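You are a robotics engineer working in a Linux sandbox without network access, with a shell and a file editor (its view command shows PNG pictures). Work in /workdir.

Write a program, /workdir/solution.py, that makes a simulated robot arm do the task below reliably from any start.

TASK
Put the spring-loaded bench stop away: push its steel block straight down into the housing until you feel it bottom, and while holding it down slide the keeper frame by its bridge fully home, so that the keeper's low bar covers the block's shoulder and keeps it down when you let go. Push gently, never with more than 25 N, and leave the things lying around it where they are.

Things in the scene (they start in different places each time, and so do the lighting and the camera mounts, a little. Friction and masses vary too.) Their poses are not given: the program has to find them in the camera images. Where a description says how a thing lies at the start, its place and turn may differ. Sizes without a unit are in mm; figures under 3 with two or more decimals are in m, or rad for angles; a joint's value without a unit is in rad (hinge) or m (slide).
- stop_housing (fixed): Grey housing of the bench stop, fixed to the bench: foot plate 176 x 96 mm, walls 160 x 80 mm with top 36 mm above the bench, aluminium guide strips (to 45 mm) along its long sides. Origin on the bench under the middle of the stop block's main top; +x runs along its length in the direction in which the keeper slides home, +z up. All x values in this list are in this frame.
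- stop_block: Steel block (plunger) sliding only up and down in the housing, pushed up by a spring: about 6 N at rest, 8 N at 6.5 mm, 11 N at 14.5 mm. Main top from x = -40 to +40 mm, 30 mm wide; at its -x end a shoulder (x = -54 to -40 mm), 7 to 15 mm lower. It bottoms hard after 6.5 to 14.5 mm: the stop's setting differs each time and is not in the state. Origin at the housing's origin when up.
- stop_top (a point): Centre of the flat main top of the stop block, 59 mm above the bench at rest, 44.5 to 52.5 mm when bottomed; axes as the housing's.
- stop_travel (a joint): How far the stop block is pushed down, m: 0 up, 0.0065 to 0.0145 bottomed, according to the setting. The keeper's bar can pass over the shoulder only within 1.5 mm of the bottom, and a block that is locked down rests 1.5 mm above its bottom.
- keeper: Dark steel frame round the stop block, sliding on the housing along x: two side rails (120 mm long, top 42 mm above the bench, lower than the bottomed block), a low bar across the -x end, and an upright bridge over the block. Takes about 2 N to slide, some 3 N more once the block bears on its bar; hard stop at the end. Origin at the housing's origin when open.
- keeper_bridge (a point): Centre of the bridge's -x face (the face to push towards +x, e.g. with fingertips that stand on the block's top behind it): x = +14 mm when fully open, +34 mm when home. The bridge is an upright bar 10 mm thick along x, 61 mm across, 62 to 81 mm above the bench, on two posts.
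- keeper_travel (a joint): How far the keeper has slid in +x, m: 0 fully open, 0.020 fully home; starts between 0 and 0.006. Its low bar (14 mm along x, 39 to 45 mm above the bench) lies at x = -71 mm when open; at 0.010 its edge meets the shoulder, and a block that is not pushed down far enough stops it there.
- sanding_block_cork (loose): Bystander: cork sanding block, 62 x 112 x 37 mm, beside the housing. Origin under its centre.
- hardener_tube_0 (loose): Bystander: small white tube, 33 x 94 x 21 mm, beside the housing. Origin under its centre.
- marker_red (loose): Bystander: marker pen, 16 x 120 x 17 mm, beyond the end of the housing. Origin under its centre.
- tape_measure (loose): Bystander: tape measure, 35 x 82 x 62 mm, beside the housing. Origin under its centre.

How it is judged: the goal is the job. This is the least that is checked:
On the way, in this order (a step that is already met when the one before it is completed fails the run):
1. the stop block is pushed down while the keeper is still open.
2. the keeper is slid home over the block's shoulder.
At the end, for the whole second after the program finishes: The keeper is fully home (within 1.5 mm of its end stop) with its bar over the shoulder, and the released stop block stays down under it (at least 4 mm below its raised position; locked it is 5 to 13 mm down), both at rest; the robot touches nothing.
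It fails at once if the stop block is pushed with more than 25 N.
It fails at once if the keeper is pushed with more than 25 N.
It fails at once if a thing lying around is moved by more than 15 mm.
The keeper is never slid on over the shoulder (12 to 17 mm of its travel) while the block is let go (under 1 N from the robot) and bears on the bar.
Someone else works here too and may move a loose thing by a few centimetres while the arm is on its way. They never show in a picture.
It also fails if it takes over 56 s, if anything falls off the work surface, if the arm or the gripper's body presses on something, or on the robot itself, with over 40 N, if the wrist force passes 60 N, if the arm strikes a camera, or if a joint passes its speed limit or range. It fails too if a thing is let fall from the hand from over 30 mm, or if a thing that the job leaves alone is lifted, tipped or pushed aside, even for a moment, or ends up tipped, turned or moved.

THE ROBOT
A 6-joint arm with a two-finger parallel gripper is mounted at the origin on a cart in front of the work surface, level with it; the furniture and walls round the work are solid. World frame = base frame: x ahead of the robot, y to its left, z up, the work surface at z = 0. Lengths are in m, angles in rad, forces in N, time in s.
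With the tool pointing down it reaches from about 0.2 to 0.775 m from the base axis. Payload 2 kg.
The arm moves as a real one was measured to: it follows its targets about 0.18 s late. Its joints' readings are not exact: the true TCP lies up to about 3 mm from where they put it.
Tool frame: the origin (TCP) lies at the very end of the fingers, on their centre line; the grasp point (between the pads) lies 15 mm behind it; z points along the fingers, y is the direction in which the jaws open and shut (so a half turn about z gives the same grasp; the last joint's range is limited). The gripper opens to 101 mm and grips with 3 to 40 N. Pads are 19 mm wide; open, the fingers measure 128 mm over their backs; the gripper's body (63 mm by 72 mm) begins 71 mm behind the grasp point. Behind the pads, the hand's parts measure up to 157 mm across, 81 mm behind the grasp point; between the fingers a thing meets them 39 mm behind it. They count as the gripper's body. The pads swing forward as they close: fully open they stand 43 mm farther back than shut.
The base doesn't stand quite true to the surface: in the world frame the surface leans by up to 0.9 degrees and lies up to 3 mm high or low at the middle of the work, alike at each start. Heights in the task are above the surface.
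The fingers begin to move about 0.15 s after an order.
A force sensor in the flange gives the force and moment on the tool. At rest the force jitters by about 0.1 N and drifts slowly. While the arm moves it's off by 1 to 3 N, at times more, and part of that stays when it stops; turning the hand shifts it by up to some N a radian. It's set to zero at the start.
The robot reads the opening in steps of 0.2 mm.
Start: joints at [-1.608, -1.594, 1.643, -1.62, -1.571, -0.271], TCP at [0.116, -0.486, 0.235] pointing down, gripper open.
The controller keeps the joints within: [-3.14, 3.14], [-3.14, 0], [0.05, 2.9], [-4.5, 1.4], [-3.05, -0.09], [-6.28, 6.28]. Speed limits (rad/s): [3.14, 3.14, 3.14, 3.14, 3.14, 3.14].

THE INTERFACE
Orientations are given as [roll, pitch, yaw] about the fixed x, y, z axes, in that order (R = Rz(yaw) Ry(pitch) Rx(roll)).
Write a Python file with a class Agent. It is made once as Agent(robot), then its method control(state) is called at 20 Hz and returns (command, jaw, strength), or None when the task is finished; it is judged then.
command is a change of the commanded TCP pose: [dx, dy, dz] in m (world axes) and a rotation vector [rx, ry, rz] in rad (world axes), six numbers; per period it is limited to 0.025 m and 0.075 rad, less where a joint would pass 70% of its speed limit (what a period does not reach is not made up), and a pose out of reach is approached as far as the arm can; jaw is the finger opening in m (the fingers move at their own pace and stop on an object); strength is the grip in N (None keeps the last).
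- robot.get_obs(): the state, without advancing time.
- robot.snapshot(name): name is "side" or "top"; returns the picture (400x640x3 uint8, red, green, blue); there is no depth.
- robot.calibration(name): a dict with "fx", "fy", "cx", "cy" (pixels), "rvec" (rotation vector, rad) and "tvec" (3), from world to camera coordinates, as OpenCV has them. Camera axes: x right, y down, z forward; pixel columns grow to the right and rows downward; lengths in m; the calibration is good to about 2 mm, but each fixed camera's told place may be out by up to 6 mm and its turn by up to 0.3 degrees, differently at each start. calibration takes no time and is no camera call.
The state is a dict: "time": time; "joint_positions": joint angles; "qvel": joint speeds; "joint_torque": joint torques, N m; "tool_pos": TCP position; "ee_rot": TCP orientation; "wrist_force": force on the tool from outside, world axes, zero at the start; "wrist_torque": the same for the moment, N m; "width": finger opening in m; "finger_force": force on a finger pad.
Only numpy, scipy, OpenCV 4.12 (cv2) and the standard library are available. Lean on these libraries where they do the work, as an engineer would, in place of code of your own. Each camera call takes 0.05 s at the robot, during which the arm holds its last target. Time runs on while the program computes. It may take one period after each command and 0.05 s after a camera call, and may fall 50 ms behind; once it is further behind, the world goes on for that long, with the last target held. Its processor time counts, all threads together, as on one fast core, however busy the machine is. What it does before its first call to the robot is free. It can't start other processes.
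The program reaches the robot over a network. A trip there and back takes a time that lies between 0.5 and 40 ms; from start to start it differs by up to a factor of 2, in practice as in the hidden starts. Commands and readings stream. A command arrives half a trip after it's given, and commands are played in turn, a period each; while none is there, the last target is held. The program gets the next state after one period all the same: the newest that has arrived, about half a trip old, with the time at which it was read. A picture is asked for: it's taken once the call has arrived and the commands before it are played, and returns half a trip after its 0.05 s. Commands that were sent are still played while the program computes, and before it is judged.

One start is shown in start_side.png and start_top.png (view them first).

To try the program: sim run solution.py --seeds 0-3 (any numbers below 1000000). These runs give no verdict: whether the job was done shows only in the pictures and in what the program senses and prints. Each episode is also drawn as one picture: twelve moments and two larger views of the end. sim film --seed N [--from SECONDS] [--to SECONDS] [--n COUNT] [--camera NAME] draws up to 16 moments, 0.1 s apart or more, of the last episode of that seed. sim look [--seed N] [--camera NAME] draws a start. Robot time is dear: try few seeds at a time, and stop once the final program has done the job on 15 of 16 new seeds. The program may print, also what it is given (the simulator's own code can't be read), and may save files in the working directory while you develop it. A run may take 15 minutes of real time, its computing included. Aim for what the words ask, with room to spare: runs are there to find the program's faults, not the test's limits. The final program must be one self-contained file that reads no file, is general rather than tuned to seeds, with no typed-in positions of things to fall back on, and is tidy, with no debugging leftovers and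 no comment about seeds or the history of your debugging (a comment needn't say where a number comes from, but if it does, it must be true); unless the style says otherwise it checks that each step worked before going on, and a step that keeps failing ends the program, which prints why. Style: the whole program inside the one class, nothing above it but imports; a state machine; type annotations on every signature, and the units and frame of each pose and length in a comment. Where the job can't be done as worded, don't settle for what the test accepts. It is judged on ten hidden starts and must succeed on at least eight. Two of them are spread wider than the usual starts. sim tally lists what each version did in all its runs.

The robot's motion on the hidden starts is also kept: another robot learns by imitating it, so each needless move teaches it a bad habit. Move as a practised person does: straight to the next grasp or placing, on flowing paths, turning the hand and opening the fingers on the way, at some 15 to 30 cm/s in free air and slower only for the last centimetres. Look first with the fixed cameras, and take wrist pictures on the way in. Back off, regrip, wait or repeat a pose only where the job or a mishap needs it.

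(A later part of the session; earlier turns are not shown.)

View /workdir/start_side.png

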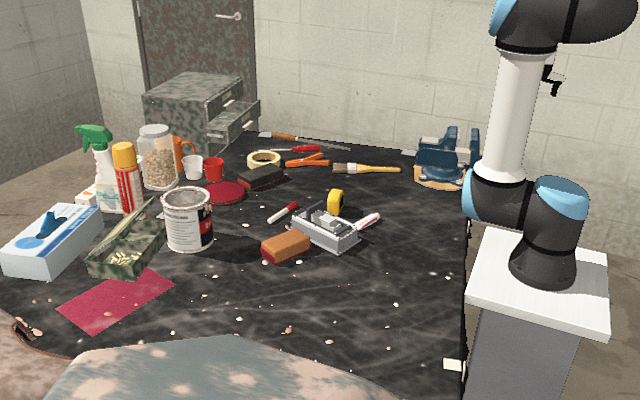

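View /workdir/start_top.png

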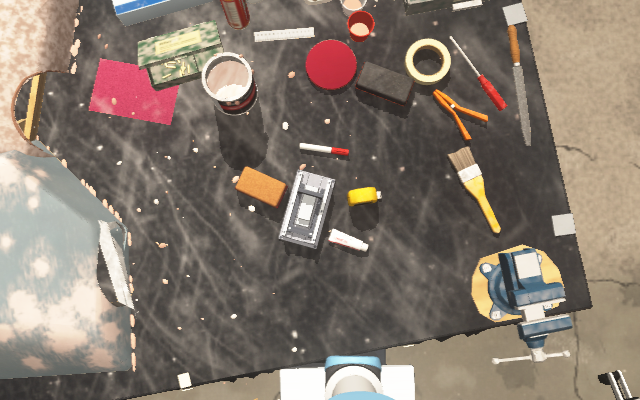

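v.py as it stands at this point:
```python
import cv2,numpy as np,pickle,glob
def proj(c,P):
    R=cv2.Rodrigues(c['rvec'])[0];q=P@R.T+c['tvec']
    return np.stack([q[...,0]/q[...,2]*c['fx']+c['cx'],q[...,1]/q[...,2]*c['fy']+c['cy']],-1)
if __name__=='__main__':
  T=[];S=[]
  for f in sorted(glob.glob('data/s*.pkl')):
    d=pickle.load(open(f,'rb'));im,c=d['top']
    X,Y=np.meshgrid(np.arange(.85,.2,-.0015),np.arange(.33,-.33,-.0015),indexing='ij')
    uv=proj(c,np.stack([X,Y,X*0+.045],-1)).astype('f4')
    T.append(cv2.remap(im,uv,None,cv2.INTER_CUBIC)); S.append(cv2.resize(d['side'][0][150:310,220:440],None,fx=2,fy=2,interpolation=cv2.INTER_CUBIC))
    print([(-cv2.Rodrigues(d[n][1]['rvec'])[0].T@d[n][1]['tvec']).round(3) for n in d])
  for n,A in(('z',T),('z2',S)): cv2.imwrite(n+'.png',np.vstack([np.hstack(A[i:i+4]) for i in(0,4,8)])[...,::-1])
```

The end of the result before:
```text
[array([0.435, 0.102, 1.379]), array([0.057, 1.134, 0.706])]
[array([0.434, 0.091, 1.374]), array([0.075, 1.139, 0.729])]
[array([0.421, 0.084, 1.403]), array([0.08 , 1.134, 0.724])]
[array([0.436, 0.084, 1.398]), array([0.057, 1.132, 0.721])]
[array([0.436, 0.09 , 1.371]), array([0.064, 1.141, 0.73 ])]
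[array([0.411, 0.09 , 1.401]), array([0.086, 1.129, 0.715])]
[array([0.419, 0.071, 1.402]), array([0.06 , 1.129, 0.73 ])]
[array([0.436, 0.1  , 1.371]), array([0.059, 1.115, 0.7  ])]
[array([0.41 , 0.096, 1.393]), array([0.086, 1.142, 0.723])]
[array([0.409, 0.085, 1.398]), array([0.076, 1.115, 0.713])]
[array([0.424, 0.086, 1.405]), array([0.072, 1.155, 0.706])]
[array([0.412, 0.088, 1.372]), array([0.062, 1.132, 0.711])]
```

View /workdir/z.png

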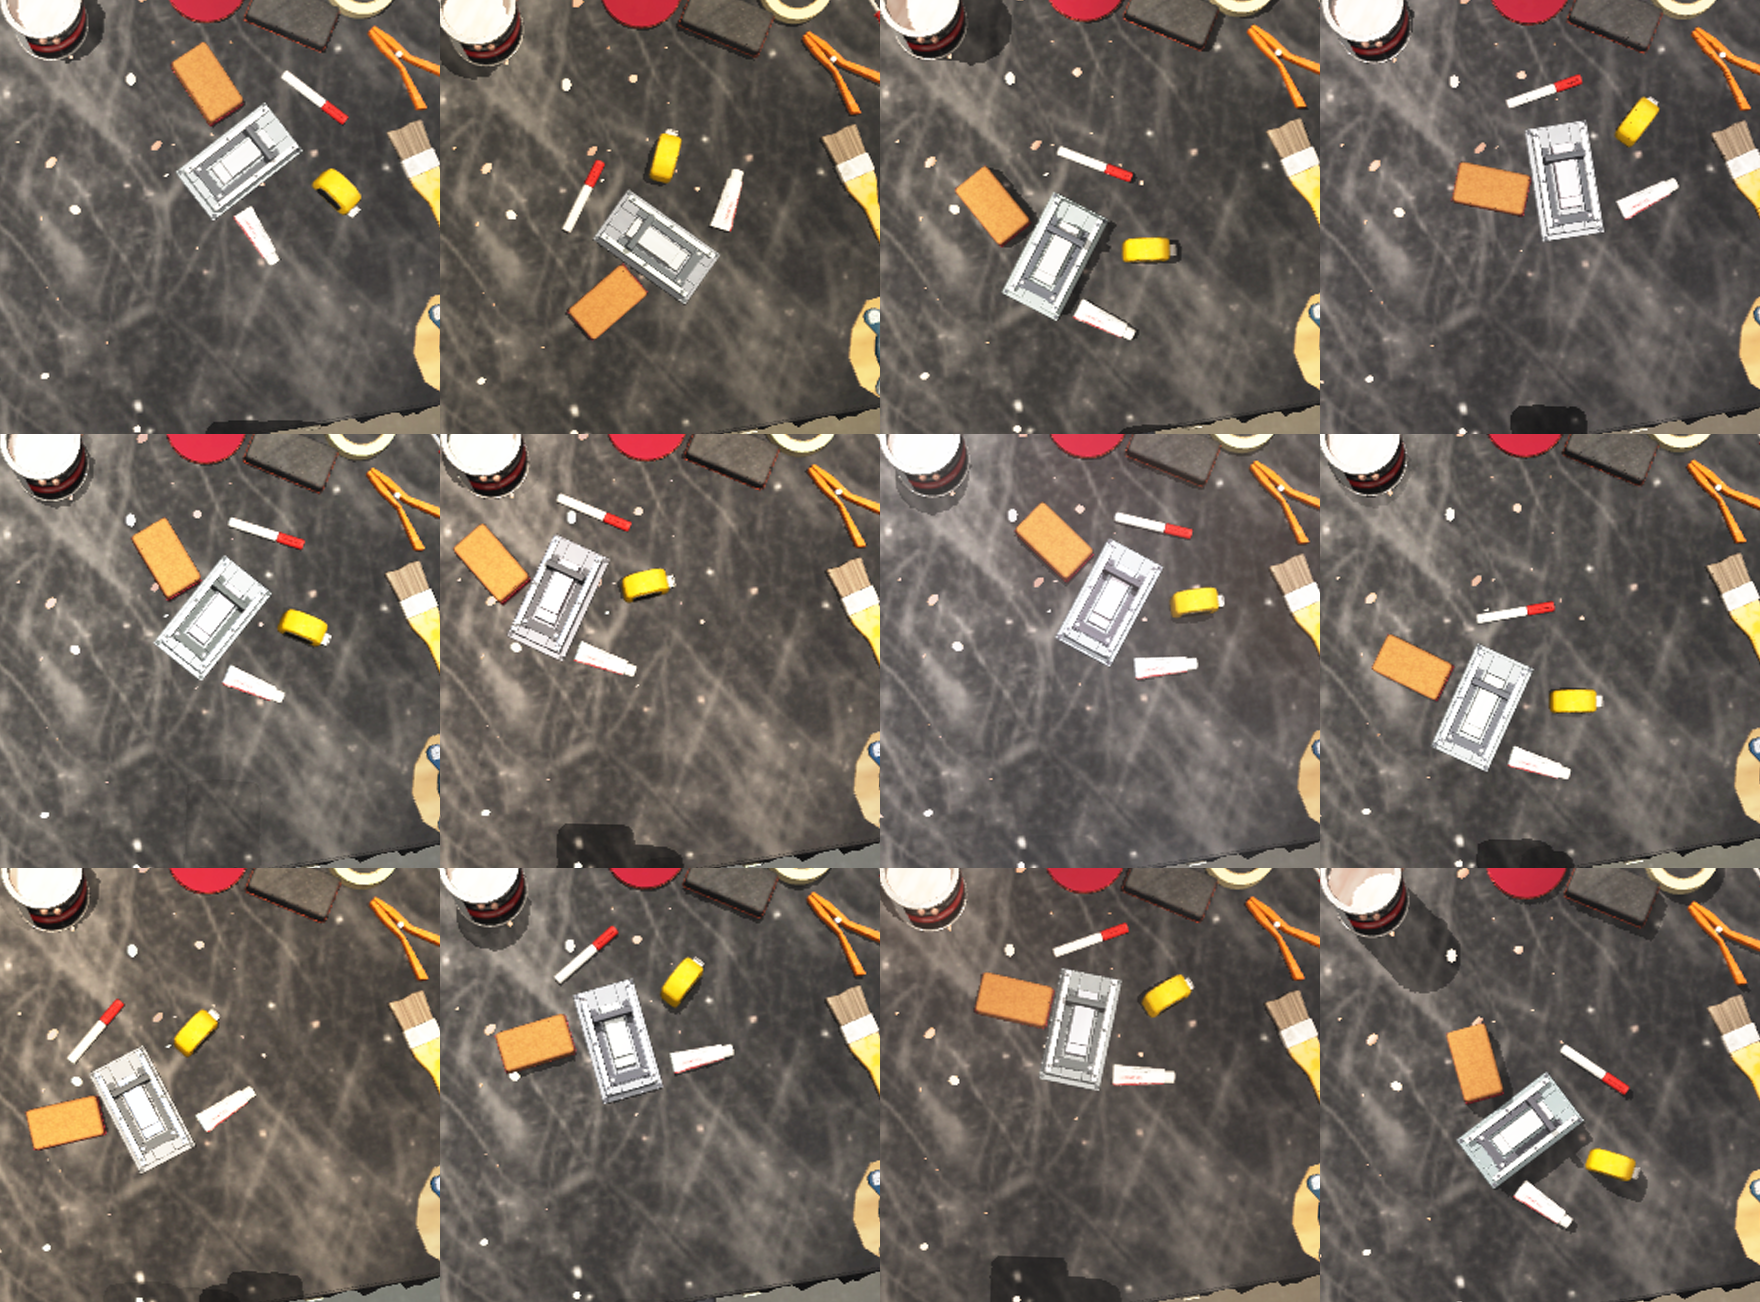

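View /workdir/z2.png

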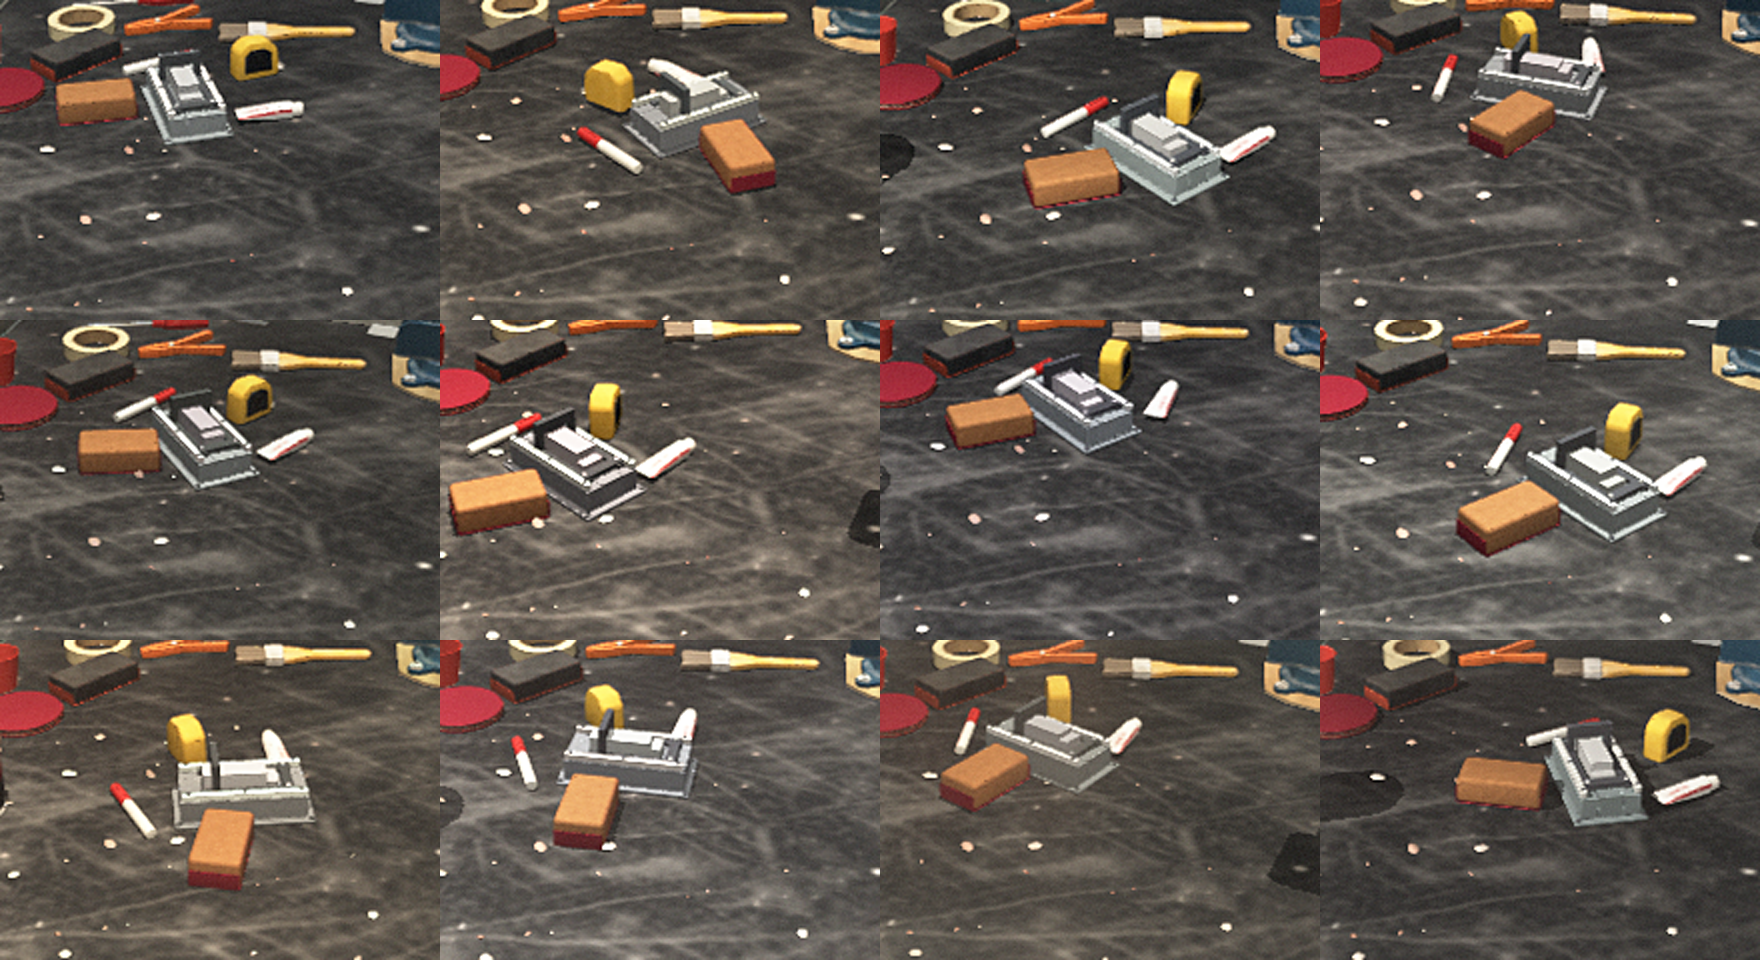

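```bash
cd /workdir; cat > vis.py <<'E'
import cv2,numpy as np,pickle,glob,time
from v import proj
from scipy.optimize import minimize
from scipy.ndimage import map_coordinates
cv2.setNumThreads(1)
# x0,x1,y0,y1,z,shade
F=[(-100,100,-58,58,0,.25),(-88,88,-48,48,4,.75),(-80,80,-40,40,36,.75),(-75,45,-31,31,42,.4),(-80,80,31,40,45,1),(-80,80,-40,-31,45,1),
(-61,45,-19,19,36,.7),(-54,-40,-15,15,48,.95),(-40,40,-15,15,59,.95),(17,27,-30.5,30.5,81,.4)]
def coarse(g,c):
    s=.004
    X,Y=np.meshgrid(np.arange(.15,.9,s),np.arange(-.5,.5,s))
    m=cv2.remap(cv2.GaussianBlur(g,(0,0),.8),proj(c,np.stack([X,Y,X*0+.045],-1)).astype('f4'),None,cv2.INTER_LINEAR)
    t=np.full((201,201),.25,'f4')
    for x0,x1,y0,y1,z,sh in F: t[int(100+y0):int(100+y1)+1,int(100+x0):int(100+x1)+1]=sh
    t=cv2.GaussianBlur(t,(0,0),2)
    r=[]
    for a in range(-180,180,6):
        M=cv2.getRotationMatrix2D((100,100),-a,.25);M[:,2]-=75
        _,v,_,p=cv2.minMaxLoc(cv2.matchTemplate(m,cv2.warpAffine(t,M,(51,51),borderValue=.25),cv2.TM_CCOEFF_NORMED))
        r.append((v,X[0,p[0]+25],Y[p[1]+25,0],np.radians(a)))
    b=max(r);o=max(x for x in r if np.cos(x[3]-b[3])<0)
    return b,o[0]
def W(p,P):
    c,s=np.cos(p[2]),np.sin(p[2]);return P@np.array([[c,s,0],[-s,c,0],[0,0,1]])+[p[0],p[1],0]
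if __name__=='__main__':
  T=[]
  for f in sorted(glob.glob('data/s*.pkl')):
    d=pickle.load(open(f,'rb'));im,c=d['top'];g=im.min(2).astype('f4')
    t=time.time();b,o=coarse(g,c);print(np.round(b,3),round(o,2),time.time()-t)
    X,Y=np.meshgrid(np.arange(-.11,.11,.0005),np.arange(-.07,.07,.0005))
    T.append(cv2.remap(im,proj(c,W(b[1:],np.stack([X,Y,X*0+.045],-1))).astype('f4'),None,cv2.INTER_CUBIC))
  ref=T[10].min(2).astype('f4');A=[]
  for t in T:
    _,M=cv2.findTransformECC(ref,t.min(2).astype('f4'),np.eye(2,3,dtype='f4'),cv2.MOTION_EUCLIDEAN)
    A.append(cv2.warpAffine(t,M,(440,280),flags=cv2.WARP_INVERSE_MAP|1))
  cv2.imwrite('z.png',np.vstack([np.hstack(T[i:i+4]) for i in(0,4,8)]+[cv2.resize(np.mean(A,0).astype('u1'),None,fx=4,fy=4)])[...,::-1])
E
python3 vis.py
```

View /workdir/z.png

```text
[ 0.809  0.61  -0.028 -0.942] 0.8 0.04868507385253906
[0.811 0.486 0.008 0.942] 0.78 0.040018320083618164
[ 0.759  0.474  0.068 -0.419] 0.73 0.04227042198181152
[ 0.822  0.586 -0.036  0.209] 0.79 0.038457393646240234
[ 0.78   0.586  0.004 -0.628] 0.77 0.039071083068847656
[ 0.698  0.618  0.152 -0.419] 0.67 0.03866314888000488
[ 0.808  0.61  -0.02  -0.524] 0.78 0.040030479431152344
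[ 0.808  0.442  0.088 -0.419] 0.78 0.0390622615814209
[ 0.788  0.486  0.116 -2.618] 0.79 0.03901267051696777
[0.789 0.598 0.064 0.314] 0.76 0.041619062423706055
[ 0.76   0.61   0.028 -0.209] 0.76 0.03874611854553223
[0.797 0.458 0.032 2.199] 0.79 0.03902721405029297
```

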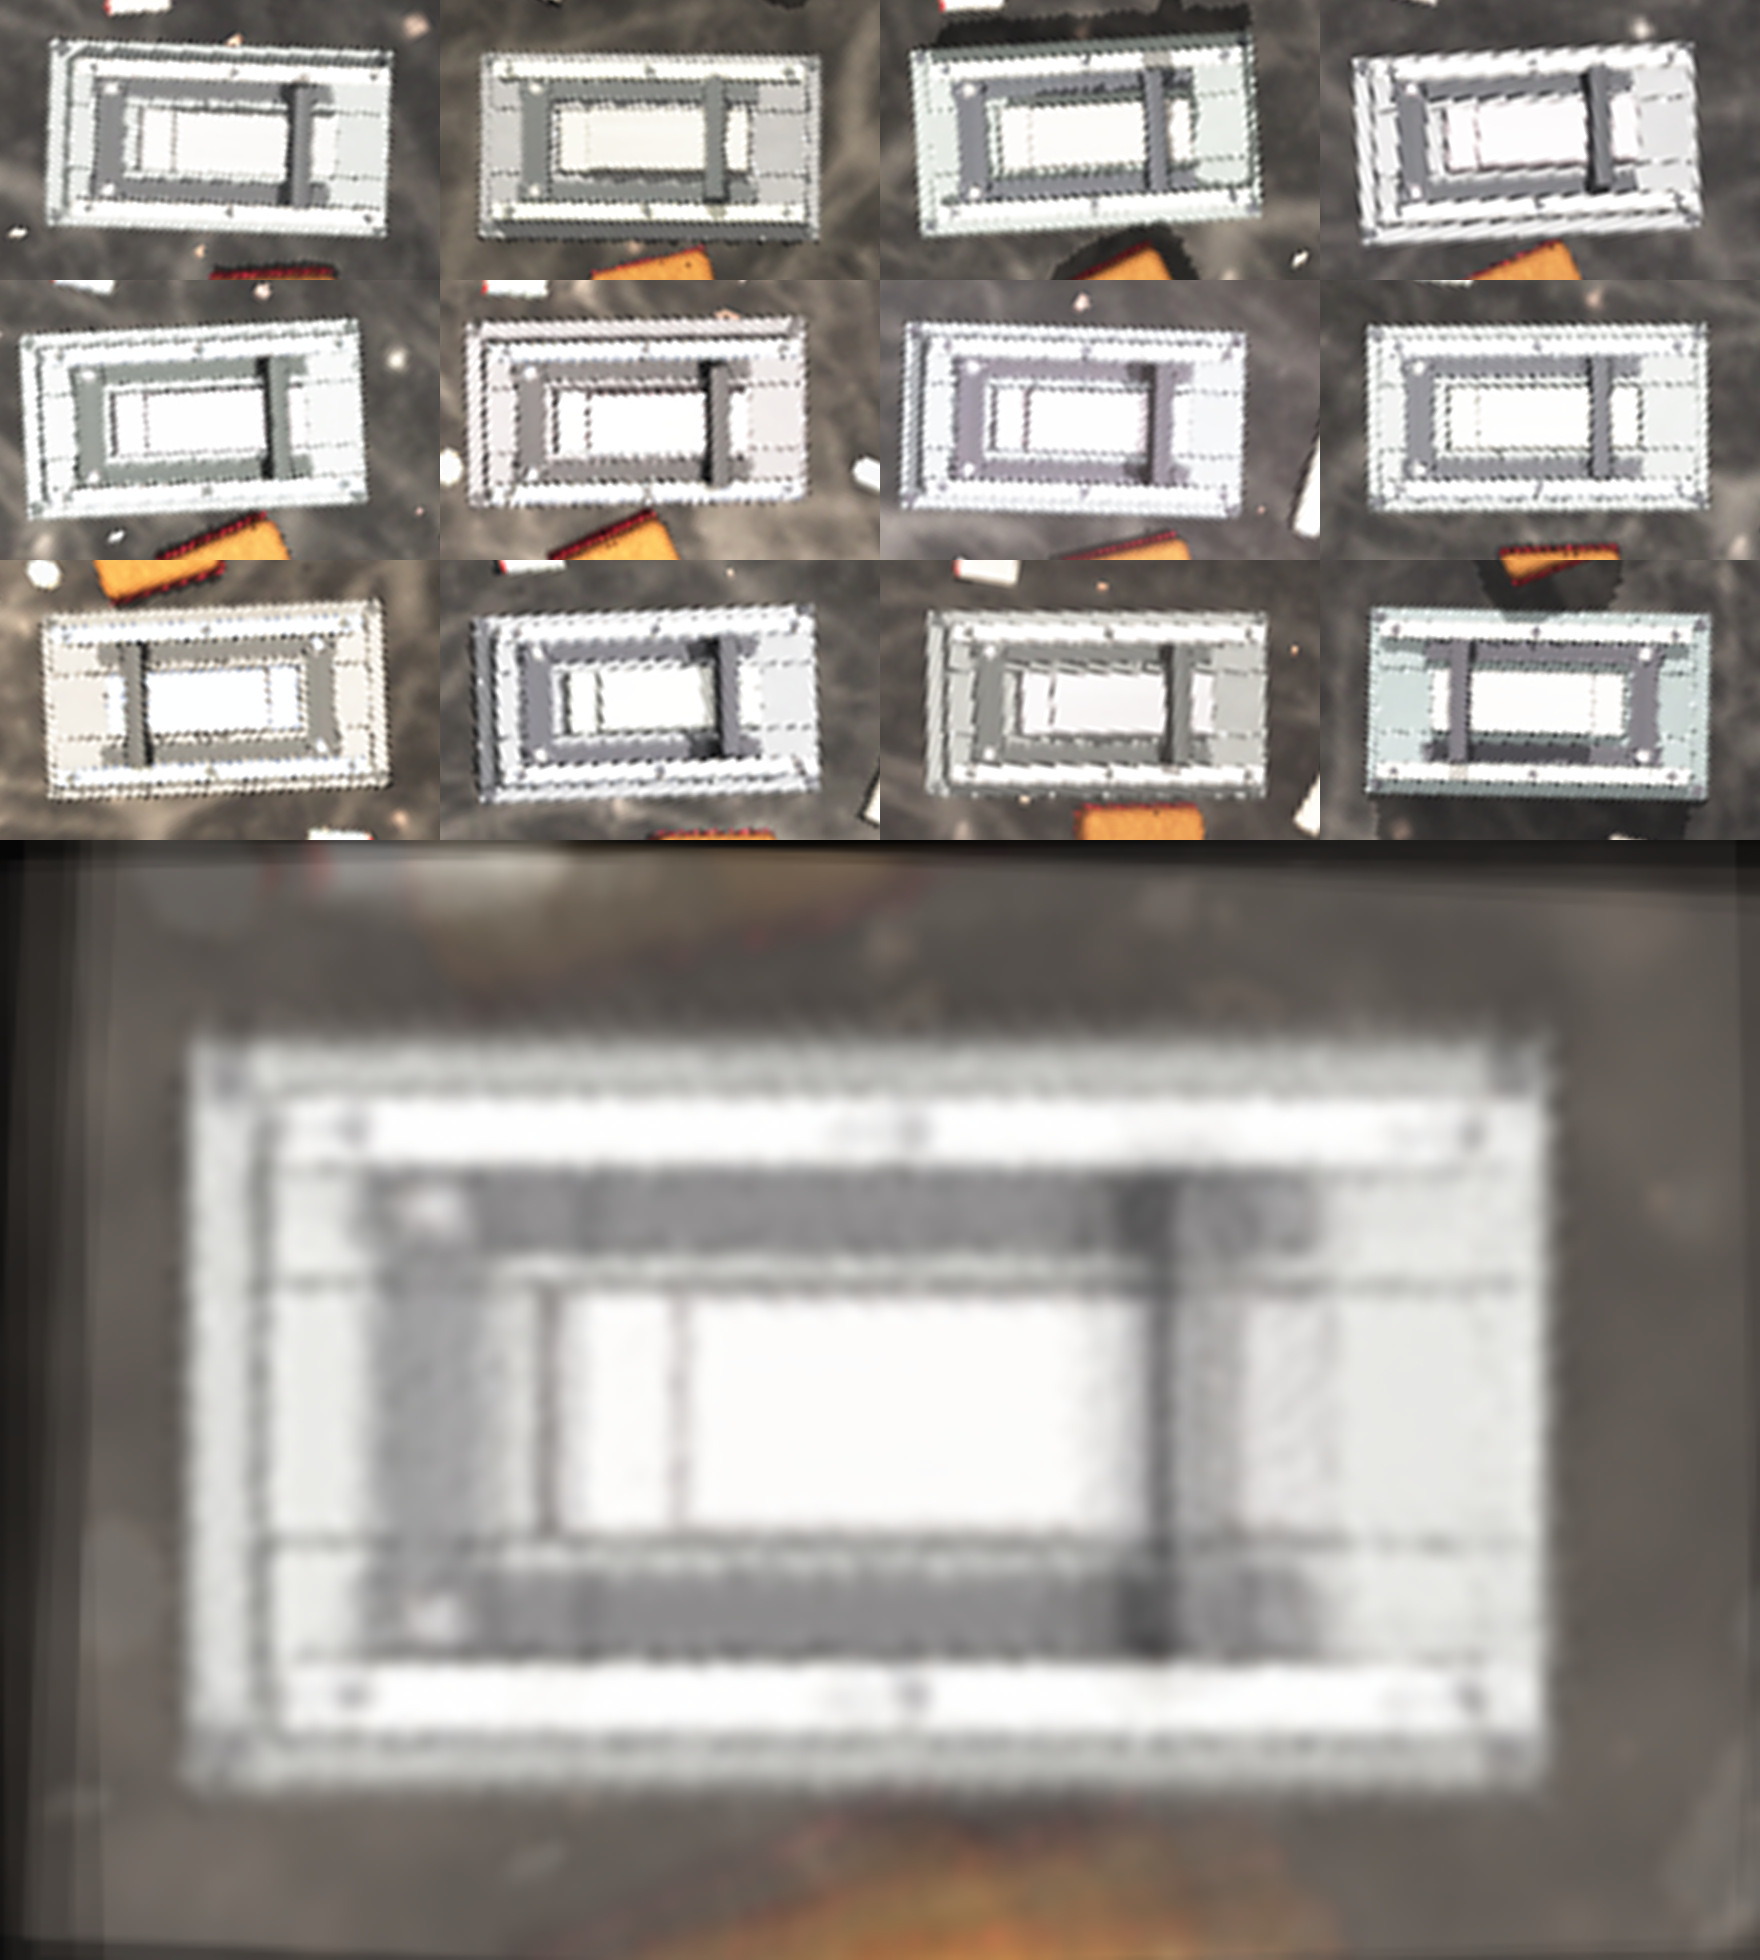

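```bash
cd /workdir; cat > vis.py <<'E'
import cv2,numpy as np,pickle,glob,time,itertools
from v import proj
cv2.setNumThreads(1)
def boxes(k):
  return [(-98,78,-48,48,0,4,.75),(-90,70,-40,40,4,36,.8),(-80+k,40+k,-30.5,-20,36,42,.45),(-80+k,40+k,20,30.5,36,42,.45),(-78+k,-64+k,-30.5,30.5,39,45,.45),
  (-90,70,31,40,42,45,1),(-90,70,-40,-31,42,45,1),(-54,-40,-15,15,42,48,.95),(-40,40,-15,15,42,59,.95),(14+k,24+k,-30.5,30.5,62,81,.45)]
def W(p,P):
    c,s=np.cos(p[2]),np.sin(p[2]);return P@np.array([[c,s,0],[-s,c,0],[0,0,1]])+[p[0],p[1],0]
H=120
def draw(eye,k=3):
    t=np.full((2*H+1,2*H+1),60,'u1')
    for x0,x1,y0,y1,z0,z1,sh in boxes(k):
        P=np.array([(x,y,z) for z in(z0,z1) for x in (x0,x1) for y in (y0,y1)],float)
        q=eye[:2]+(P[:,:2]-eye[:2])*((eye[2]-45)/(eye[2]-P[:,2:]))
        q=np.round((q+H)*16).astype('i4')
        cv2.fillConvexPoly(t,cv2.convexHull(q),sh*255*.6,cv2.LINE_8,4)
        cv2.fillConvexPoly(t,cv2.convexHull(q[4:]),sh*255,cv2.LINE_8,4)
    return cv2.GaussianBlur(t.astype('f4'),(0,0),1.2)
def coarse(g,c):
    s=.004
    X,Y=np.meshgrid(np.arange(.1,.95,s),np.arange(-.6,.6,s))
    m=cv2.remap(cv2.GaussianBlur(g,(0,0),.8),proj(c,np.stack([X,Y,X*0+.045],-1)).astype('f4'),None,cv2.INTER_LINEAR)
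    t=cv2.GaussianBlur(draw(np.array([0,0,1400.])),(0,0),1.5)
    r=[]
    for a in range(-180,180,6):
        M=cv2.getRotationMatrix2D((H,H),-a,.25);M[:,2]-=H-26
        _,v,_,p=cv2.minMaxLoc(cv2.matchTemplate(m,cv2.warpAffine(t,M,(53,53),borderValue=60),cv2.TM_CCOEFF_NORMED))
        r.append((v,X[0,p[0]+26],Y[p[1]+26,0],np.radians(a)))
    b=max(r);o=max(x for x in r if np.cos(x[3]-b[3])<0)
    return b,o
def refine(g,c,p,mode):
    p=np.array(p);E=-cv2.Rodrigues(c['rvec'])[0].T@c['tvec']
    X,Y=np.meshgrid(np.arange(-H,H+1)*.001,np.arange(-H,H+1)*.001)
    mask=((abs(X+.01)<.096)&(abs(Y)<.056)).astype('u1')
    for i in range(2):
        v=cv2.remap(g,proj(c,W(p,np.stack([X,Y,X*0+.045],-1))).astype('f4'),None,cv2.INTER_LINEAR)
        t=draw(W([0,0,-p[2]],E-[p[0],p[1],0])*1000)
        M=np.eye(2,3,dtype='f4')
        if i==0: M[:,2]=np.array(cv2.minMaxLoc(cv2.matchTemplate(v[40:-40],t[64:-64,24:-24],cv2.TM_CCOEFF_NORMED))[3])-24
        cc,M=cv2.findTransformECC(t,v,M,mode,(3,20,1e-4),mask,3)
        p=np.r_[W(p,np.r_[M[:,2]*.001,0])[:2],p[2]+np.arctan2(M[1,0],M[0,0])]
    return p,cc,np.hstack([v,t])
if __name__=='__main__':
  T=[]
  for f in sorted(glob.glob('data/s*.pkl')):
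    d=pickle.load(open(f,'rb'));im,c=d['top'];g=im.min(2).astype('f4')
    t=time.time();b,o=coarse(g,c);p,cc,v=refine(g,c,b[1:],1);_,c2,_=refine(g,c,o[1:],1)
    im,c=d['side'];q,c3,v2=refine(im.min(2).astype('f4'),c,p,0)
    print(np.round([b[0],o[0],cc,c2,c3],2),p.round(4),((q-p)*1000).round(1),round(time.time()-t,2))
    T.append(np.hstack([v,v2])[30:-30])
  cv2.imwrite('z.png',np.vstack([np.hstack(T[i:i+2]) for i in range(0,12,2)]))
E
python3 vis.py
```

View /workdir/z.png

```text
[0.85 0.81 0.91 0.76 0.77] [ 0.6195 -0.0386 -0.9074] [-14.5  24.1   0. ] 0.2
[0.85 0.75 0.87 0.76 0.77] [0.4885 0.0115 0.9532] [ 1.2 -4.5  0. ] 0.16
[0.82 0.74 0.88 0.78 0.82] [ 0.4771  0.0643 -0.4703] [-2.3 17.2  0. ] 0.2
[0.87 0.81 0.92 0.75 0.75] [ 0.5921 -0.038   0.1598] [ 1.8 -0.4  0. ] 0.21
[0.86 0.77 0.91 0.76 0.75] [ 0.5871  0.0031 -0.6794] [ 0.4 13.   0. ] 0.27
[0.75 0.68 0.86 0.7  0.7 ] [ 0.621   0.1512 -0.4366] [-2.1  6.5  0. ] 0.23
[0.85 0.78 0.93 0.74 0.78] [ 0.6127 -0.0204 -0.4953] [-1.8  6.4  0. ] 0.18
[0.86 0.82 0.93 0.81 0.74] [ 0.4491  0.0832 -0.4259] [-2.3  6.8  0. ] 0.17
[0.83 0.81 0.93 0.78 0.82] [0.5004 0.1239 0.4811] [-0.4 -7.2  0. ] 0.21
[0.83 0.78 0.86 0.73 0.75] [0.6056 0.0659 0.2768] [-14.2  25.7   0. ] 0.23
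[0.81 0.79 0.91 0.78 0.75] [ 0.6233  0.0265 -0.2056] [-4.5 17.9  0. ] 0.18
[0.83 0.79 0.89 0.8  0.78] [ 0.466   0.0202 -0.9226] [18.2  1.7  0. ] 0.17
[ WARN:0@2.547] global loadsave.cpp:1063 imwrite_ Unsupported depth image for selected encoder is fallbacked to CV_8U.
```

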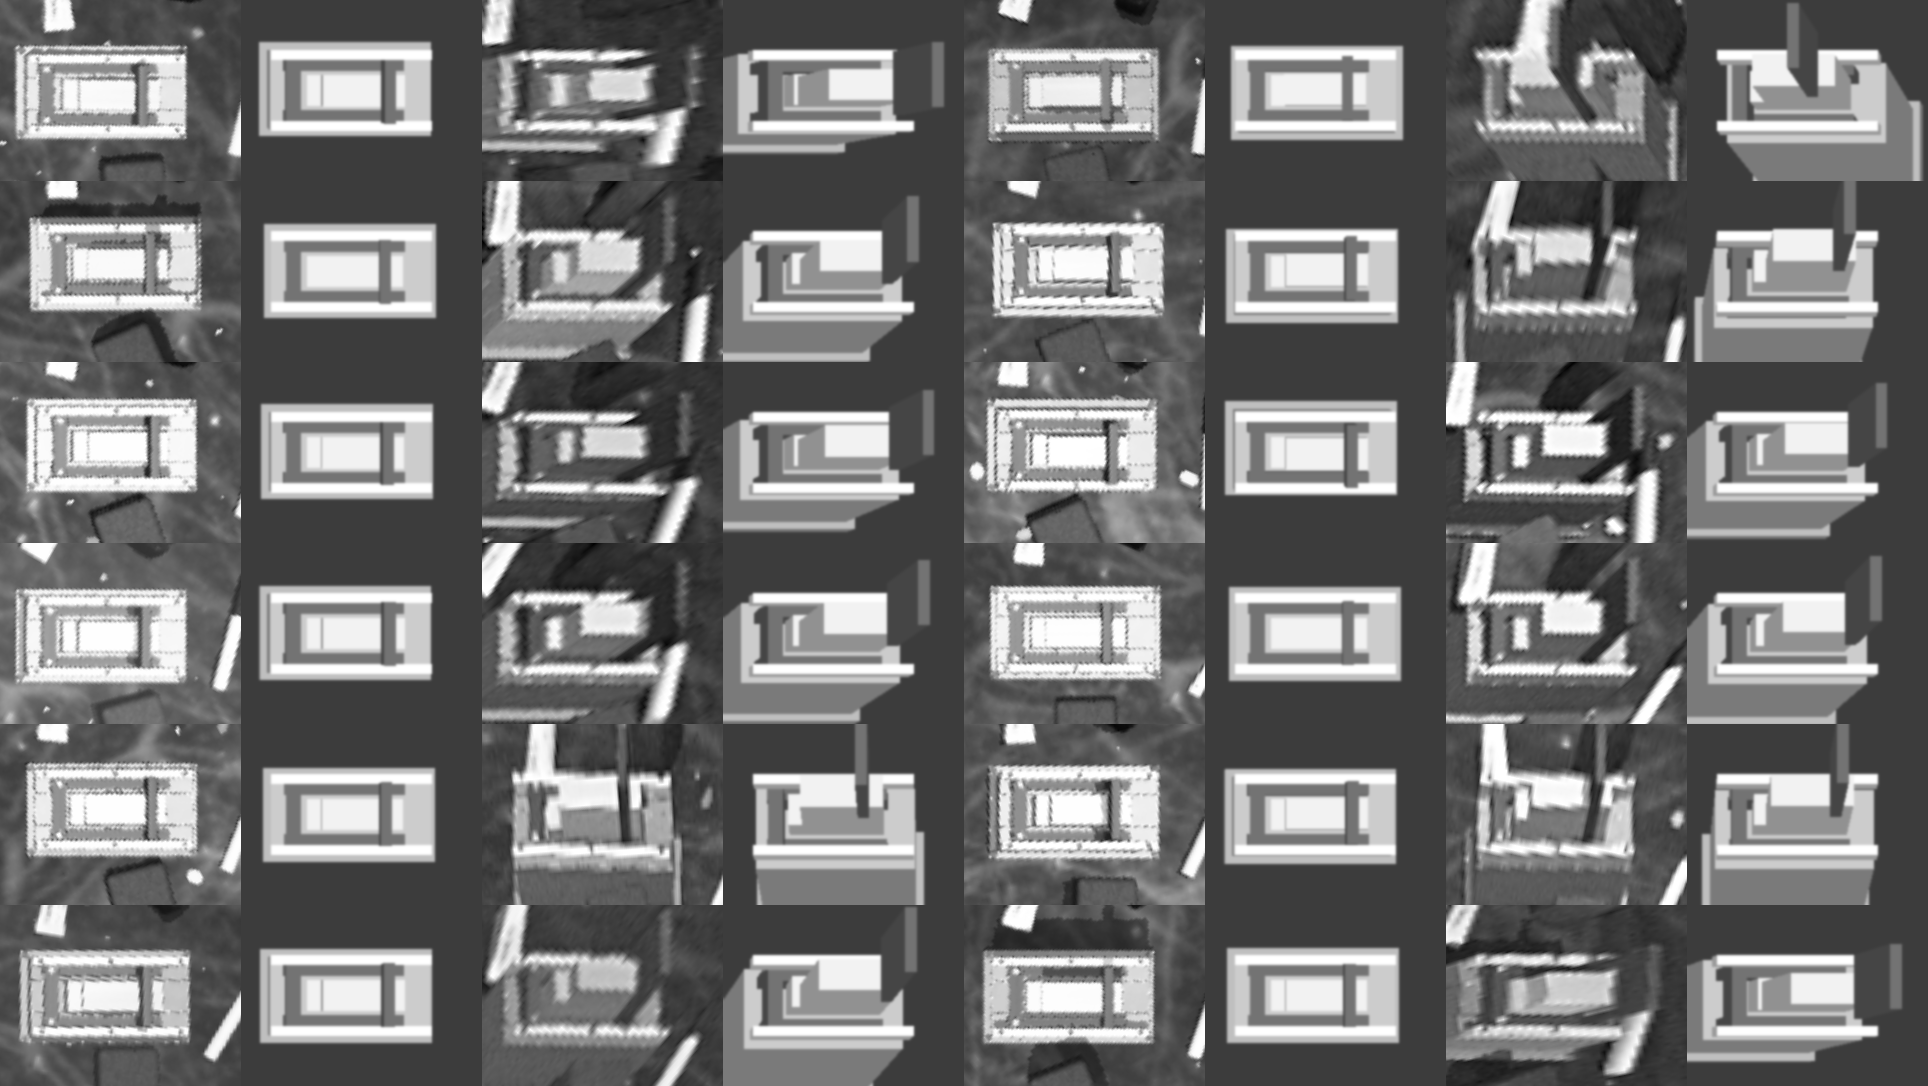

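```bash
cd /workdir; cat > probe.py <<'E'
import numpy as np, pickle
from scipy.spatial.transform import Rotation as R
class Agent:
    def __init__(s, robot): s.r=robot; s.g=s.run(); s.log=[]; s.ph=0
    def control(s, st):
        s.st=st
        d=next(s.g,None)
        if d is None:
            pickle.dump(s.log,open('/workdir/probe.pkl','wb')); return None
        s.c=s.c+d[:3]; s.log.append((st['time'],s.ph,s.c.copy(),st['tool_pos'],st['wrist_force'],st['width']))
        return d,0.,40.
    def run(s):
        s.c=p0=s.st['tool_pos'].copy(); yaw=.16; u=np.array([np.cos(yaw),np.sin(yaw),0])
        g=np.array([.593,-.038,.072])-.016*u; a=np.r_[g[:2],p0[2]]; lo=0
        for t in np.linspace(0,1,80):
            k=t*t*(3-2*t); p=(1-k)**3*p0+3*k*(1-k)**2*(.4*p0+.6*a)+3*k*k*(1-k)*a+k**3*g
            yield np.r_[p-s.c,0,0,(k-lo)*(yaw+1.337)]; lo=k
        s.ph=1
        for i in range(12): yield np.zeros(6)
        b=s.st['wrist_force'].copy(); F=lambda:s.st['wrist_force']-b
        s.ph=2
        while F()[2]<13 and s.c[2]>.035: yield np.r_[0,0,-.0002,0,0,0]
        s.ph=3
        for i in range(10): yield np.zeros(6)
        s.ph=4
        for i in range(20): yield np.r_[0,0,np.clip((F()[2]-13)*1e-5,-1e-4,1e-4),0,0,0]
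        s.ph=5
        for i in range(200):
            if F()@u<-19: break
            yield np.r_[u[:2]*.0003,np.clip((F()[2]-13)*1e-5,-1e-4,1e-4),0,0,0]
        s.ph=6
        for i in range(8): yield np.r_[-u*.0003,0,0,0]
        s.ph=7
        for i in range(30): yield np.r_[0,0,.0003,0,0,0]
        for i in range(15): yield np.r_[0,0,.004,0,0,0]
E
sim run probe.py --seeds 3; python3 -c "
import pickle,numpy as np
np.set_printoptions(suppress=True,precision=2,linewidth=150)
L=pickle.load(open('probe.pkl','rb'));c,s=np.cos(.16),np.sin(.16);M=np.array([[c,s,0],[-s,c,0],[0,0,1]]);o=np.array([.593,-.038,0])
for i,(t,ph,cm,p,f,w) in enumerate(L):
  if i%(4 if ph==0 else 2)==0: print('%.2f'%t,ph,M@(cm-o)*1e3,M@(p-o)*1e3,M@f,round(w*1e3,1))
"
```

```text
seed 3: ran (17.96 s)
  peaks (forces smoothed over 0.04 s; joint_speed as a share of its limit): {'wrist_N': 34.52, 'joint_speed': 0.23}
seed 3 drawn, picture: /workdir/pics/film_13_3.png
1 run
0.00 0 [-542.49 -366.64  234.99] [-542.49 -366.64  234.99] [0. 0. 0.] 100.9
0.19 0 [-535.47 -361.75  234.99] [-542.27 -366.5   235.  ] [-0.1  -0.26  0.29] 99.2
0.39 0 [-515.57 -347.89  234.99] [-536.32 -362.3   234.88] [-0.39 -0.67 -1.38] 80.8
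0.59 0 [-484.79 -326.46  234.95] [-518.69 -350.19  234.95] [-1.26 -0.33 -1.13] 50.2
0.79 0 [-445.33 -298.98  234.8 ] [-489.89 -330.45  235.  ] [-1.55 -0.23 -2.08] 21.7
0.99 0 [-399.53 -267.08  234.33] [-452.   -304.41  234.9 ] [-0.07 -0.28 -1.42] 0.0
1.19 0 [-349.78 -232.44  233.24] [-407.37 -273.67  234.47] [-1.26 -1.1  -1.29] -0.0
1.39 0 [-298.41 -196.67  231.11] [-358.42 -239.86  233.5 ] [-0.91  0.04  0.51] -0.0
1.59 0 [-247.65 -161.32  227.43] [-307.55 -204.52  231.45] [-1.87 -1.24  0.16] -0.0
1.79 0 [-199.48 -127.77  221.7 ] [-256.93 -169.26  228.14] [-0.45 -1.24 -0.39] -0.0
1.99 0 [-155.58  -97.2   213.44] [-208.51 -135.42  222.82] [-1.01  0.7  -0.81] -0.0
2.19 0 [-117.25  -70.51  202.35] [-163.99 -104.21  215.08] [-1.47  0.95 -2.2 ] -0.0
2.39 0 [-85.33 -48.28 188.37] [-124.72  -76.62  204.54] [-3.12  0.15  0.84] -0.0
2.59 0 [-60.17 -30.76 171.74] [-91.65 -53.34 191.08] [-1.49  0.28 -2.12] -0.0
2.79 0 [-41.63 -17.85 153.07] [-65.22 -34.74 174.94] [-1.72 -0.84 -0.42] -0.0
2.99 0 [-29.09  -9.11 133.37] [-45.4  -20.78 156.65] [-2.1   0.06 -0.34] -0.0
3.19 0 [-21.55  -3.86 113.97] [-31.69 -11.12 137.16] [-2.87 -0.08 -1.47] -0.0
3.39 0 [-17.74  -1.21  96.46] [-23.15  -5.1  117.74] [-3.12 -0.51 -0.69] -0.0
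3.59 0 [-16.31  -0.22  82.6 ] [-18.58  -1.87  99.94] [-2.61  0.31 -0.43] -0.0
3.79 0 [-16.01  -0.01  74.05] [-16.68  -0.48  85.45] [-2.39  0.33 -0.71] -0.0
3.99 1 [-16.   0.  72.] [-16.12  -0.08  75.98] [-2.2  -0.06 -0.79] -0.0
4.09 1 [-16.   0.  72.] [-16.09  -0.    73.54] [-3.57  0.19  0.21] -0.0
4.19 1 [-16.   0.  72.] [-16.05   0.    72.52] [-2.75  0.21 -0.44] -0.0
4.29 1 [-16.   0.  72.] [-16.02   0.    72.17] [-2.68  0.09 -0.27] -0.0
4.39 1 [-16.   0.  72.] [-16.01  -0.    72.05] [-3.34 -0.11 -0.12] -0.0
4.49 1 [-16.   0.  72.] [-16.01  -0.01  72.01] [-3.36  0.02  0.09] -0.0
4.59 2 [-16.    0.   71.8] [-15.99  -0.    72.01] [-3.33 -0.11  0.02] -0.0
4.69 2 [-16.    0.   71.4] [-15.99  -0.    72.  ] [-3.35  0.14  0.03] -0.0
4.79 2 [-16.   0.  71.] [-16.    -0.    71.82] [-3.44  0.25  0.  ] -0.0
4.89 2 [-16.    0.   70.6] [-16.    -0.01  71.51] [-3.27  0.68 -0.04] -0.0
4.99 2 [-16.    0.   70.2] [-16.01   0.01  71.13] [-3.89  0.44 -0.55] -0.0
5.09 2 [-16.    0.   69.8] [-16.     0.01  70.75] [-2.84 -0.03 -0.35] -0.0
5.19 2 [-16.    0.   69.4] [-16.01  -0.    70.35] [-2.68  0.37 -0.61] -0.0
5.29 2 [-16.   0.  69.] [-16.01   0.    69.95] [-2.6   0.59 -1.01] -0.0
5.39 2 [-16.    0.   68.6] [-16.     0.    69.55] [-2.78  0.27 -0.73] -0.0
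5.49 2 [-16.    0.   68.2] [-16.     0.01  69.15] [-2.42  0.04 -0.89] -0.0
5.59 2 [-16.    0.   67.8] [-16.    -0.    68.75] [-2.21  0.24 -0.78] -0.0
5.69 2 [-16.    0.   67.4] [-16.     0.    68.35] [-2.23  0.1  -0.73] -0.0
5.79 2 [-16.   0.  67.] [-16.01   0.01  67.95] [-1.88  0.04 -0.49] -0.0
5.89 2 [-16.    0.   66.6] [-16.    -0.    67.56] [-2.12  0.32 -0.81] -0.0
5.99 2 [-16.    0.   66.2] [-16.     0.01  67.15] [-2.33  0.25 -0.82] -0.0
6.09 2 [-16.    0.   65.8] [-16.     0.01  66.75] [-2.24  0.55 -0.58] -0.0
6.19 2 [-16.    0.   65.4] [-16.     0.    66.36] [-1.92  0.69 -0.21] -0.0
6.29 2 [-16.   0.  65.] [-16.    -0.01  65.95] [-2.11  0.33 -0.09] -0.0
6.39 2 [-16.    0.   64.6] [-16.    -0.    65.55] [-2.2   0.53 -0.34] -0.0
6.49 2 [-16.    0.   64.2] [-16.    -0.    65.16] [-2.33  0.32 -0.07] -0.0
6.59 2 [-16.    0.   63.8] [-16.     0.    64.76] [-2.19  0.65  0.4 ] -0.0
6.69 2 [-16.    0.   63.4] [-16.01   0.    64.35] [-2.64  0.87  0.37] -0.0
6.79 2 [-16.   0.  63.] [-16.     0.01  63.96] [-2.55  0.73  0.23] -0.0
6.89 2 [-16.    0.   62.6] [-16.01   0.    63.55] [-2.75  0.46 -0.18] -0.0
6.99 2 [-16.    0.   62.2] [-16.    -0.    63.16] [-2.85  0.15 -0.16] -0.0
7.09 2 [-16.    0.   61.8] [-16.01   0.01  62.75] [-2.9  -0.2   0.11] -0.0
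7.19 2 [-16.    0.   61.4] [-16.01   0.    62.34] [-3.   -0.07 -0.24] -0.0
7.29 2 [-16.   0.  61.] [-16.01  -0.    61.95] [-3.14 -0.39 -0.46] -0.0
7.39 2 [-16.    0.   60.6] [-16.     0.    61.56] [-3.16 -0.14 -0.41] -0.0
7.49 2 [-16.    0.   60.2] [-16.     0.    61.16] [-3.2  -0.42 -0.75] -0.0
7.59 2 [-16.    0.   59.8] [-16.     0.    60.76] [-2.91 -0.56 -0.6 ] -0.0
7.69 2 [-16.    0.   59.4] [-16.    -0.01  60.35] [-2.76 -0.16 -0.55] -0.0
7.79 2 [-16.   0.  59.] [-16.02   0.01  59.94] [-2.84  0.02 -0.73] -0.0
7.89 2 [-16.    0.   58.6] [-16.01  -0.    59.55] [-2.74 -0.01 -0.69] -0.0
7.99 2 [-16.    0.   58.2] [-16.01   0.    59.15] [-2.74  0.15 -0.65] -0.0
8.09 2 [-16.    0.   57.8] [-16.    -0.    58.76] [-2.72 -0.1  -0.39] -0.0
8.19 2 [-16.    0.   57.4] [-16.     0.01  58.35] [-2.91 -0.67 -0.87] -0.0
8.29 2 [-16.   0.  57.] [-16.01   0.01  57.95] [-2.71 -0.12 -0.81] -0.0
8.39 2 [-16.    0.   56.6] [-15.98  -0.01  57.74] [-4.65  0.09  3.63] 0.0
8.49 2 [-16.    0.   56.2] [-15.98  -0.02  57.4 ] [-4.97  0.49  3.26] 0.0
8.59 2 [-16.    0.   55.8] [-15.97  -0.03  57.01] [-4.61  0.77  3.24] 0.0
8.69 2 [-16.    0.   55.4] [-15.98  -0.03  56.62] [-4.81  1.06  3.72] 0.0
8.79 2 [-16.   0.  55.] [-15.98  -0.03  56.23] [-4.87  1.35  3.97] 0.0
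8.89 2 [-16.    0.   54.6] [-15.98  -0.03  55.83] [-4.91  1.33  3.93] 0.0
8.99 2 [-16.    0.   54.2] [-15.98  -0.04  55.44] [-4.74  1.33  4.25] 0.0
9.09 2 [-16.    0.   53.8] [-15.99  -0.03  55.05] [-5.2   1.41  4.39] 0.0
9.19 2 [-16.    0.   53.4] [-15.98  -0.04  54.66] [-5.46  1.16  4.74] 0.0
9.29 2 [-16.   0.  53.] [-15.99  -0.04  54.26] [-5.83  1.22  5.08] 0.0
9.39 2 [-16.    0.   52.6] [-15.98  -0.04  53.88] [-6.03  1.15  4.66] 0.0
9.49 2 [-16.    0.   52.2] [-15.97  -0.04  53.49] [-5.91  1.12  5.33] 0.0
9.59 2 [-16.    0.   51.8] [-15.98  -0.04  53.09] [-6.04  1.12  5.7 ] 0.0
9.69 2 [-16.    0.   51.4] [-15.99  -0.05  52.7 ] [-5.86  1.19  5.77] 0.0
9.79 2 [-16.   0.  51.] [-15.99  -0.04  52.3 ] [-5.83  1.23  5.99] 0.0
9.89 2 [-16.    0.   50.6] [-15.99  -0.05  51.92] [-5.88  0.98  6.25] 0.0
9.99 2 [-16.    0.   50.2] [-15.98  -0.05  51.53] [-6.04  1.16  6.33] 0.0
10.09 2 [-16.    0.   49.8] [-15.99  -0.05  51.13] [-5.97  1.45  6.55] 0.0
10.19 2 [-16.    0.   49.4] [-15.99  -0.05  50.73] [-6.01  1.28  6.75] 0.0
10.29 2 [-16.   0.  49.] [-15.99  -0.06  50.35] [-6.07  0.57  6.78] 0.0
10.39 2 [-16.    0.   48.6] [-15.99  -0.07  49.95] [-6.49  1.12  6.5 ] 0.0
10.49 2 [-16.    0.   48.2] [-15.98  -0.07  49.57] [-7.34  1.15  7.2 ] 0.0
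10.59 2 [-16.    0.   47.8] [-15.99  -0.07  49.17] [-6.94  1.6   6.99] 0.0
10.69 2 [-16.    0.   47.4] [-15.98  -0.07  48.78] [-6.73  1.13  6.96] 0.0
10.79 2 [-16.   0.  47.] [-15.99  -0.08  48.38] [-6.81  1.36  7.13] 0.0
10.89 2 [-16.    0.   46.6] [-15.99  -0.08  47.99] [-6.79  1.21  7.51] 0.0
10.99 2 [-16.    0.   46.2] [-15.99  -0.07  47.6 ] [-6.75  1.32  7.73] 0.0
11.09 2 [-16.    0.   45.8] [-15.99  -0.07  47.22] [-6.81  1.26  7.69] 0.0
11.19 2 [-16.    0.   45.4] [-15.99  -0.08  46.82] [-6.73  1.61  8.15] 0.0
11.29 2 [-16.   0.  45.] [-16.    -0.08  46.41] [-7.28  1.33  7.85] 0.0
11.39 2 [-16.    0.   44.6] [-16.    -0.08  46.03] [-7.33  1.03  8.16] 0.0
11.49 2 [-16.    0.   44.2] [-16.    -0.09  45.64] [-7.65  1.36  7.83] 0.0
11.59 2 [-16.    0.   43.8] [-15.99  -0.08  45.25] [-7.74  1.41  8.09] 0.0
11.69 2 [-16.    0.   43.4] [-16.    -0.09  44.86] [-7.63  1.63  8.2 ] 0.0
11.79 2 [-16.   0.  43.] [-15.99  -0.09  44.46] [-7.89  1.27  8.56] 0.0
11.89 2 [-16.    0.   42.6] [-16.    -0.09  44.07] [-7.6   1.51  8.4 ] 0.0
11.99 2 [-16.    0.   42.2] [-16.    -0.09  43.67] [-7.4   1.57  8.71] 0.0
12.09 3 [-16.   0.  42.] [-15.98  -0.12  43.43] [-10.41   2.53  15.27] 0.0
12.19 3 [-16.   0.  42.] [-15.95  -0.15  43.38] [-12.97   3.52  20.83] 0.0
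12.29 3 [-16.   0.  42.] [-15.93  -0.16  43.37] [-14.06   3.97  22.83] 0.0
12.39 3 [-16.   0.  42.] [-15.92  -0.16  43.37] [-14.5    4.07  23.63] 0.0
12.49 3 [-16.   0.  42.] [-15.93  -0.17  43.36] [-14.53   4.06  23.83] 0.0
12.59 4 [-16.    0.   42.1] [-15.93  -0.16  43.35] [-14.81   4.2   23.62] 0.0
12.69 4 [-16.    0.   42.3] [-15.93  -0.16  43.36] [-14.68   4.2   23.66] 0.0
12.79 4 [-16.     0.    42.49] [-15.94  -0.16  43.38] [-13.79   3.73  21.79] 0.0
12.89 4 [-16.     0.    42.61] [-15.95  -0.15  43.41] [-12.6    3.24  18.72] 0.0
12.99 4 [-16.     0.    42.69] [-15.95  -0.14  43.43] [-11.34   2.98  16.12] 0.0
13.09 4 [-16.     0.    42.73] [-15.98  -0.11  43.43] [-10.44   2.64  14.38] 0.0
13.19 4 [-16.     0.    42.73] [-15.97  -0.12  43.47] [-10.01   2.33  13.21] 0.0
13.29 4 [-16.     0.    42.73] [-15.98  -0.12  43.46] [-9.63  2.3  12.65] 0.0
13.39 4 [-16.     0.    42.72] [-15.98  -0.11  43.46] [-9.56  2.34 12.18] 0.0
13.49 4 [-16.    0.   42.7] [-15.98  -0.11  43.47] [-9.49  2.36 12.54] 0.0
13.59 5 [-15.7    0.    42.69] [-15.98  -0.12  43.47] [-9.55  2.3  12.52] 0.0
13.69 5 [-15.1    0.    42.69] [-15.97  -0.11  43.46] [-10.09   2.36  13.17] 0.0
13.79 5 [-14.5    0.    42.74] [-15.88  -0.12  43.46] [-13.32   2.77  16.17] 0.0
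13.89 5 [-13.9    0.    42.85] [-15.75  -0.13  43.46] [-17.63   3.24  19.48] 0.0
13.99 6 [-13.9    0.    42.93] [-15.6   -0.13  43.47] [-22.42   3.7   23.08] 0.0
14.09 6 [-14.5    0.    42.93] [-15.46  -0.14  43.49] [-26.43   4.3   24.81] 0.0
14.19 6 [-15.1    0.    42.93] [-15.48  -0.15  43.49] [-25.23   4.08  23.26] 0.0
14.29 6 [-15.7    0.    42.93] [-15.6   -0.19  43.5 ] [-21.14   3.12  19.32] 0.0
14.39 7 [-16.     0.    43.23] [-15.74  -0.18  43.5 ] [-16.43   2.2   15.47] 0.0
14.49 7 [-16.     0.    43.83] [-15.89  -0.17  43.51] [-11.04   1.84  10.74] 0.0
14.59 7 [-16.     0.    44.43] [-15.96  -0.15  43.67] [-8.6   1.43  7.99] 0.0
14.69 7 [-16.     0.    45.03] [-16.02  -0.13  44.12] [-8.31  1.75  7.33] 0.0
14.79 7 [-16.     0.    45.63] [-16.03  -0.13  44.68] [-8.14  1.32  7.09] 0.0
14.89 7 [-16.     0.    46.23] [-16.03  -0.11  45.25] [-7.76  1.33  7.23] 0.0
14.99 7 [-16.     0.    46.83] [-16.04  -0.12  45.84] [-7.61  1.02  6.76] 0.0
15.09 7 [-16.     0.    47.43] [-16.03  -0.12  46.43] [-7.64  0.46  6.32] 0.0
15.19 7 [-16.     0.    48.03] [-16.03  -0.12  47.02] [-6.7   0.55  6.62] 0.0
15.29 7 [-16.     0.    48.63] [-16.03  -0.12  47.6 ] [-6.8   0.58  6.76] 0.0
15.39 7 [-16.     0.    49.23] [-16.03  -0.1   48.2 ] [-6.39  0.56  6.37] 0.0
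15.49 7 [-16.     0.    49.83] [-16.04  -0.11  48.78] [-6.26  0.22  5.4 ] 0.0
15.59 7 [-16.     0.    50.43] [-16.02  -0.1   49.38] [-6.27  0.22  5.38] 0.0
15.69 7 [-16.     0.    51.03] [-16.03  -0.1   49.96] [-5.26  0.56  5.54] 0.0
15.79 7 [-16.     0.    51.63] [-16.03  -0.09  50.55] [-4.77  0.33  5.4 ] 0.0
15.89 7 [-16.     0.    55.93] [-16.02  -0.09  51.14] [-5.13 -0.08  5.19] 0.0
15.99 7 [-16.     0.    63.93] [-16.04  -0.07  51.92] [-4.37 -0.51  4.19] 0.0
16.09 7 [-16.     0.    71.93] [-16.04  -0.07  55.56] [-4.89  0.07  1.57] 0.0
16.19 7 [-16.     0.    79.93] [-16.02  -0.    61.73] [-2.58 -0.5  -1.08] -0.0
16.29 7 [-16.     0.    87.93] [-15.97  -0.02  69.11] [-2.94 -0.1  -0.8 ] -0.0
16.39 7 [-16.     0.    95.93] [-15.95  -0.02  76.94] [-3.18 -0.13 -0.49] -0.0
16.49 7 [-16.     0.   103.93] [-15.94  -0.02  84.88] [-3.04 -0.1  -1.72] -0.0
16.59 7 [-16.     0.   111.93] [-15.95  -0.03  92.85] [-2.99  0.85 -1.6 ] -0.0
```

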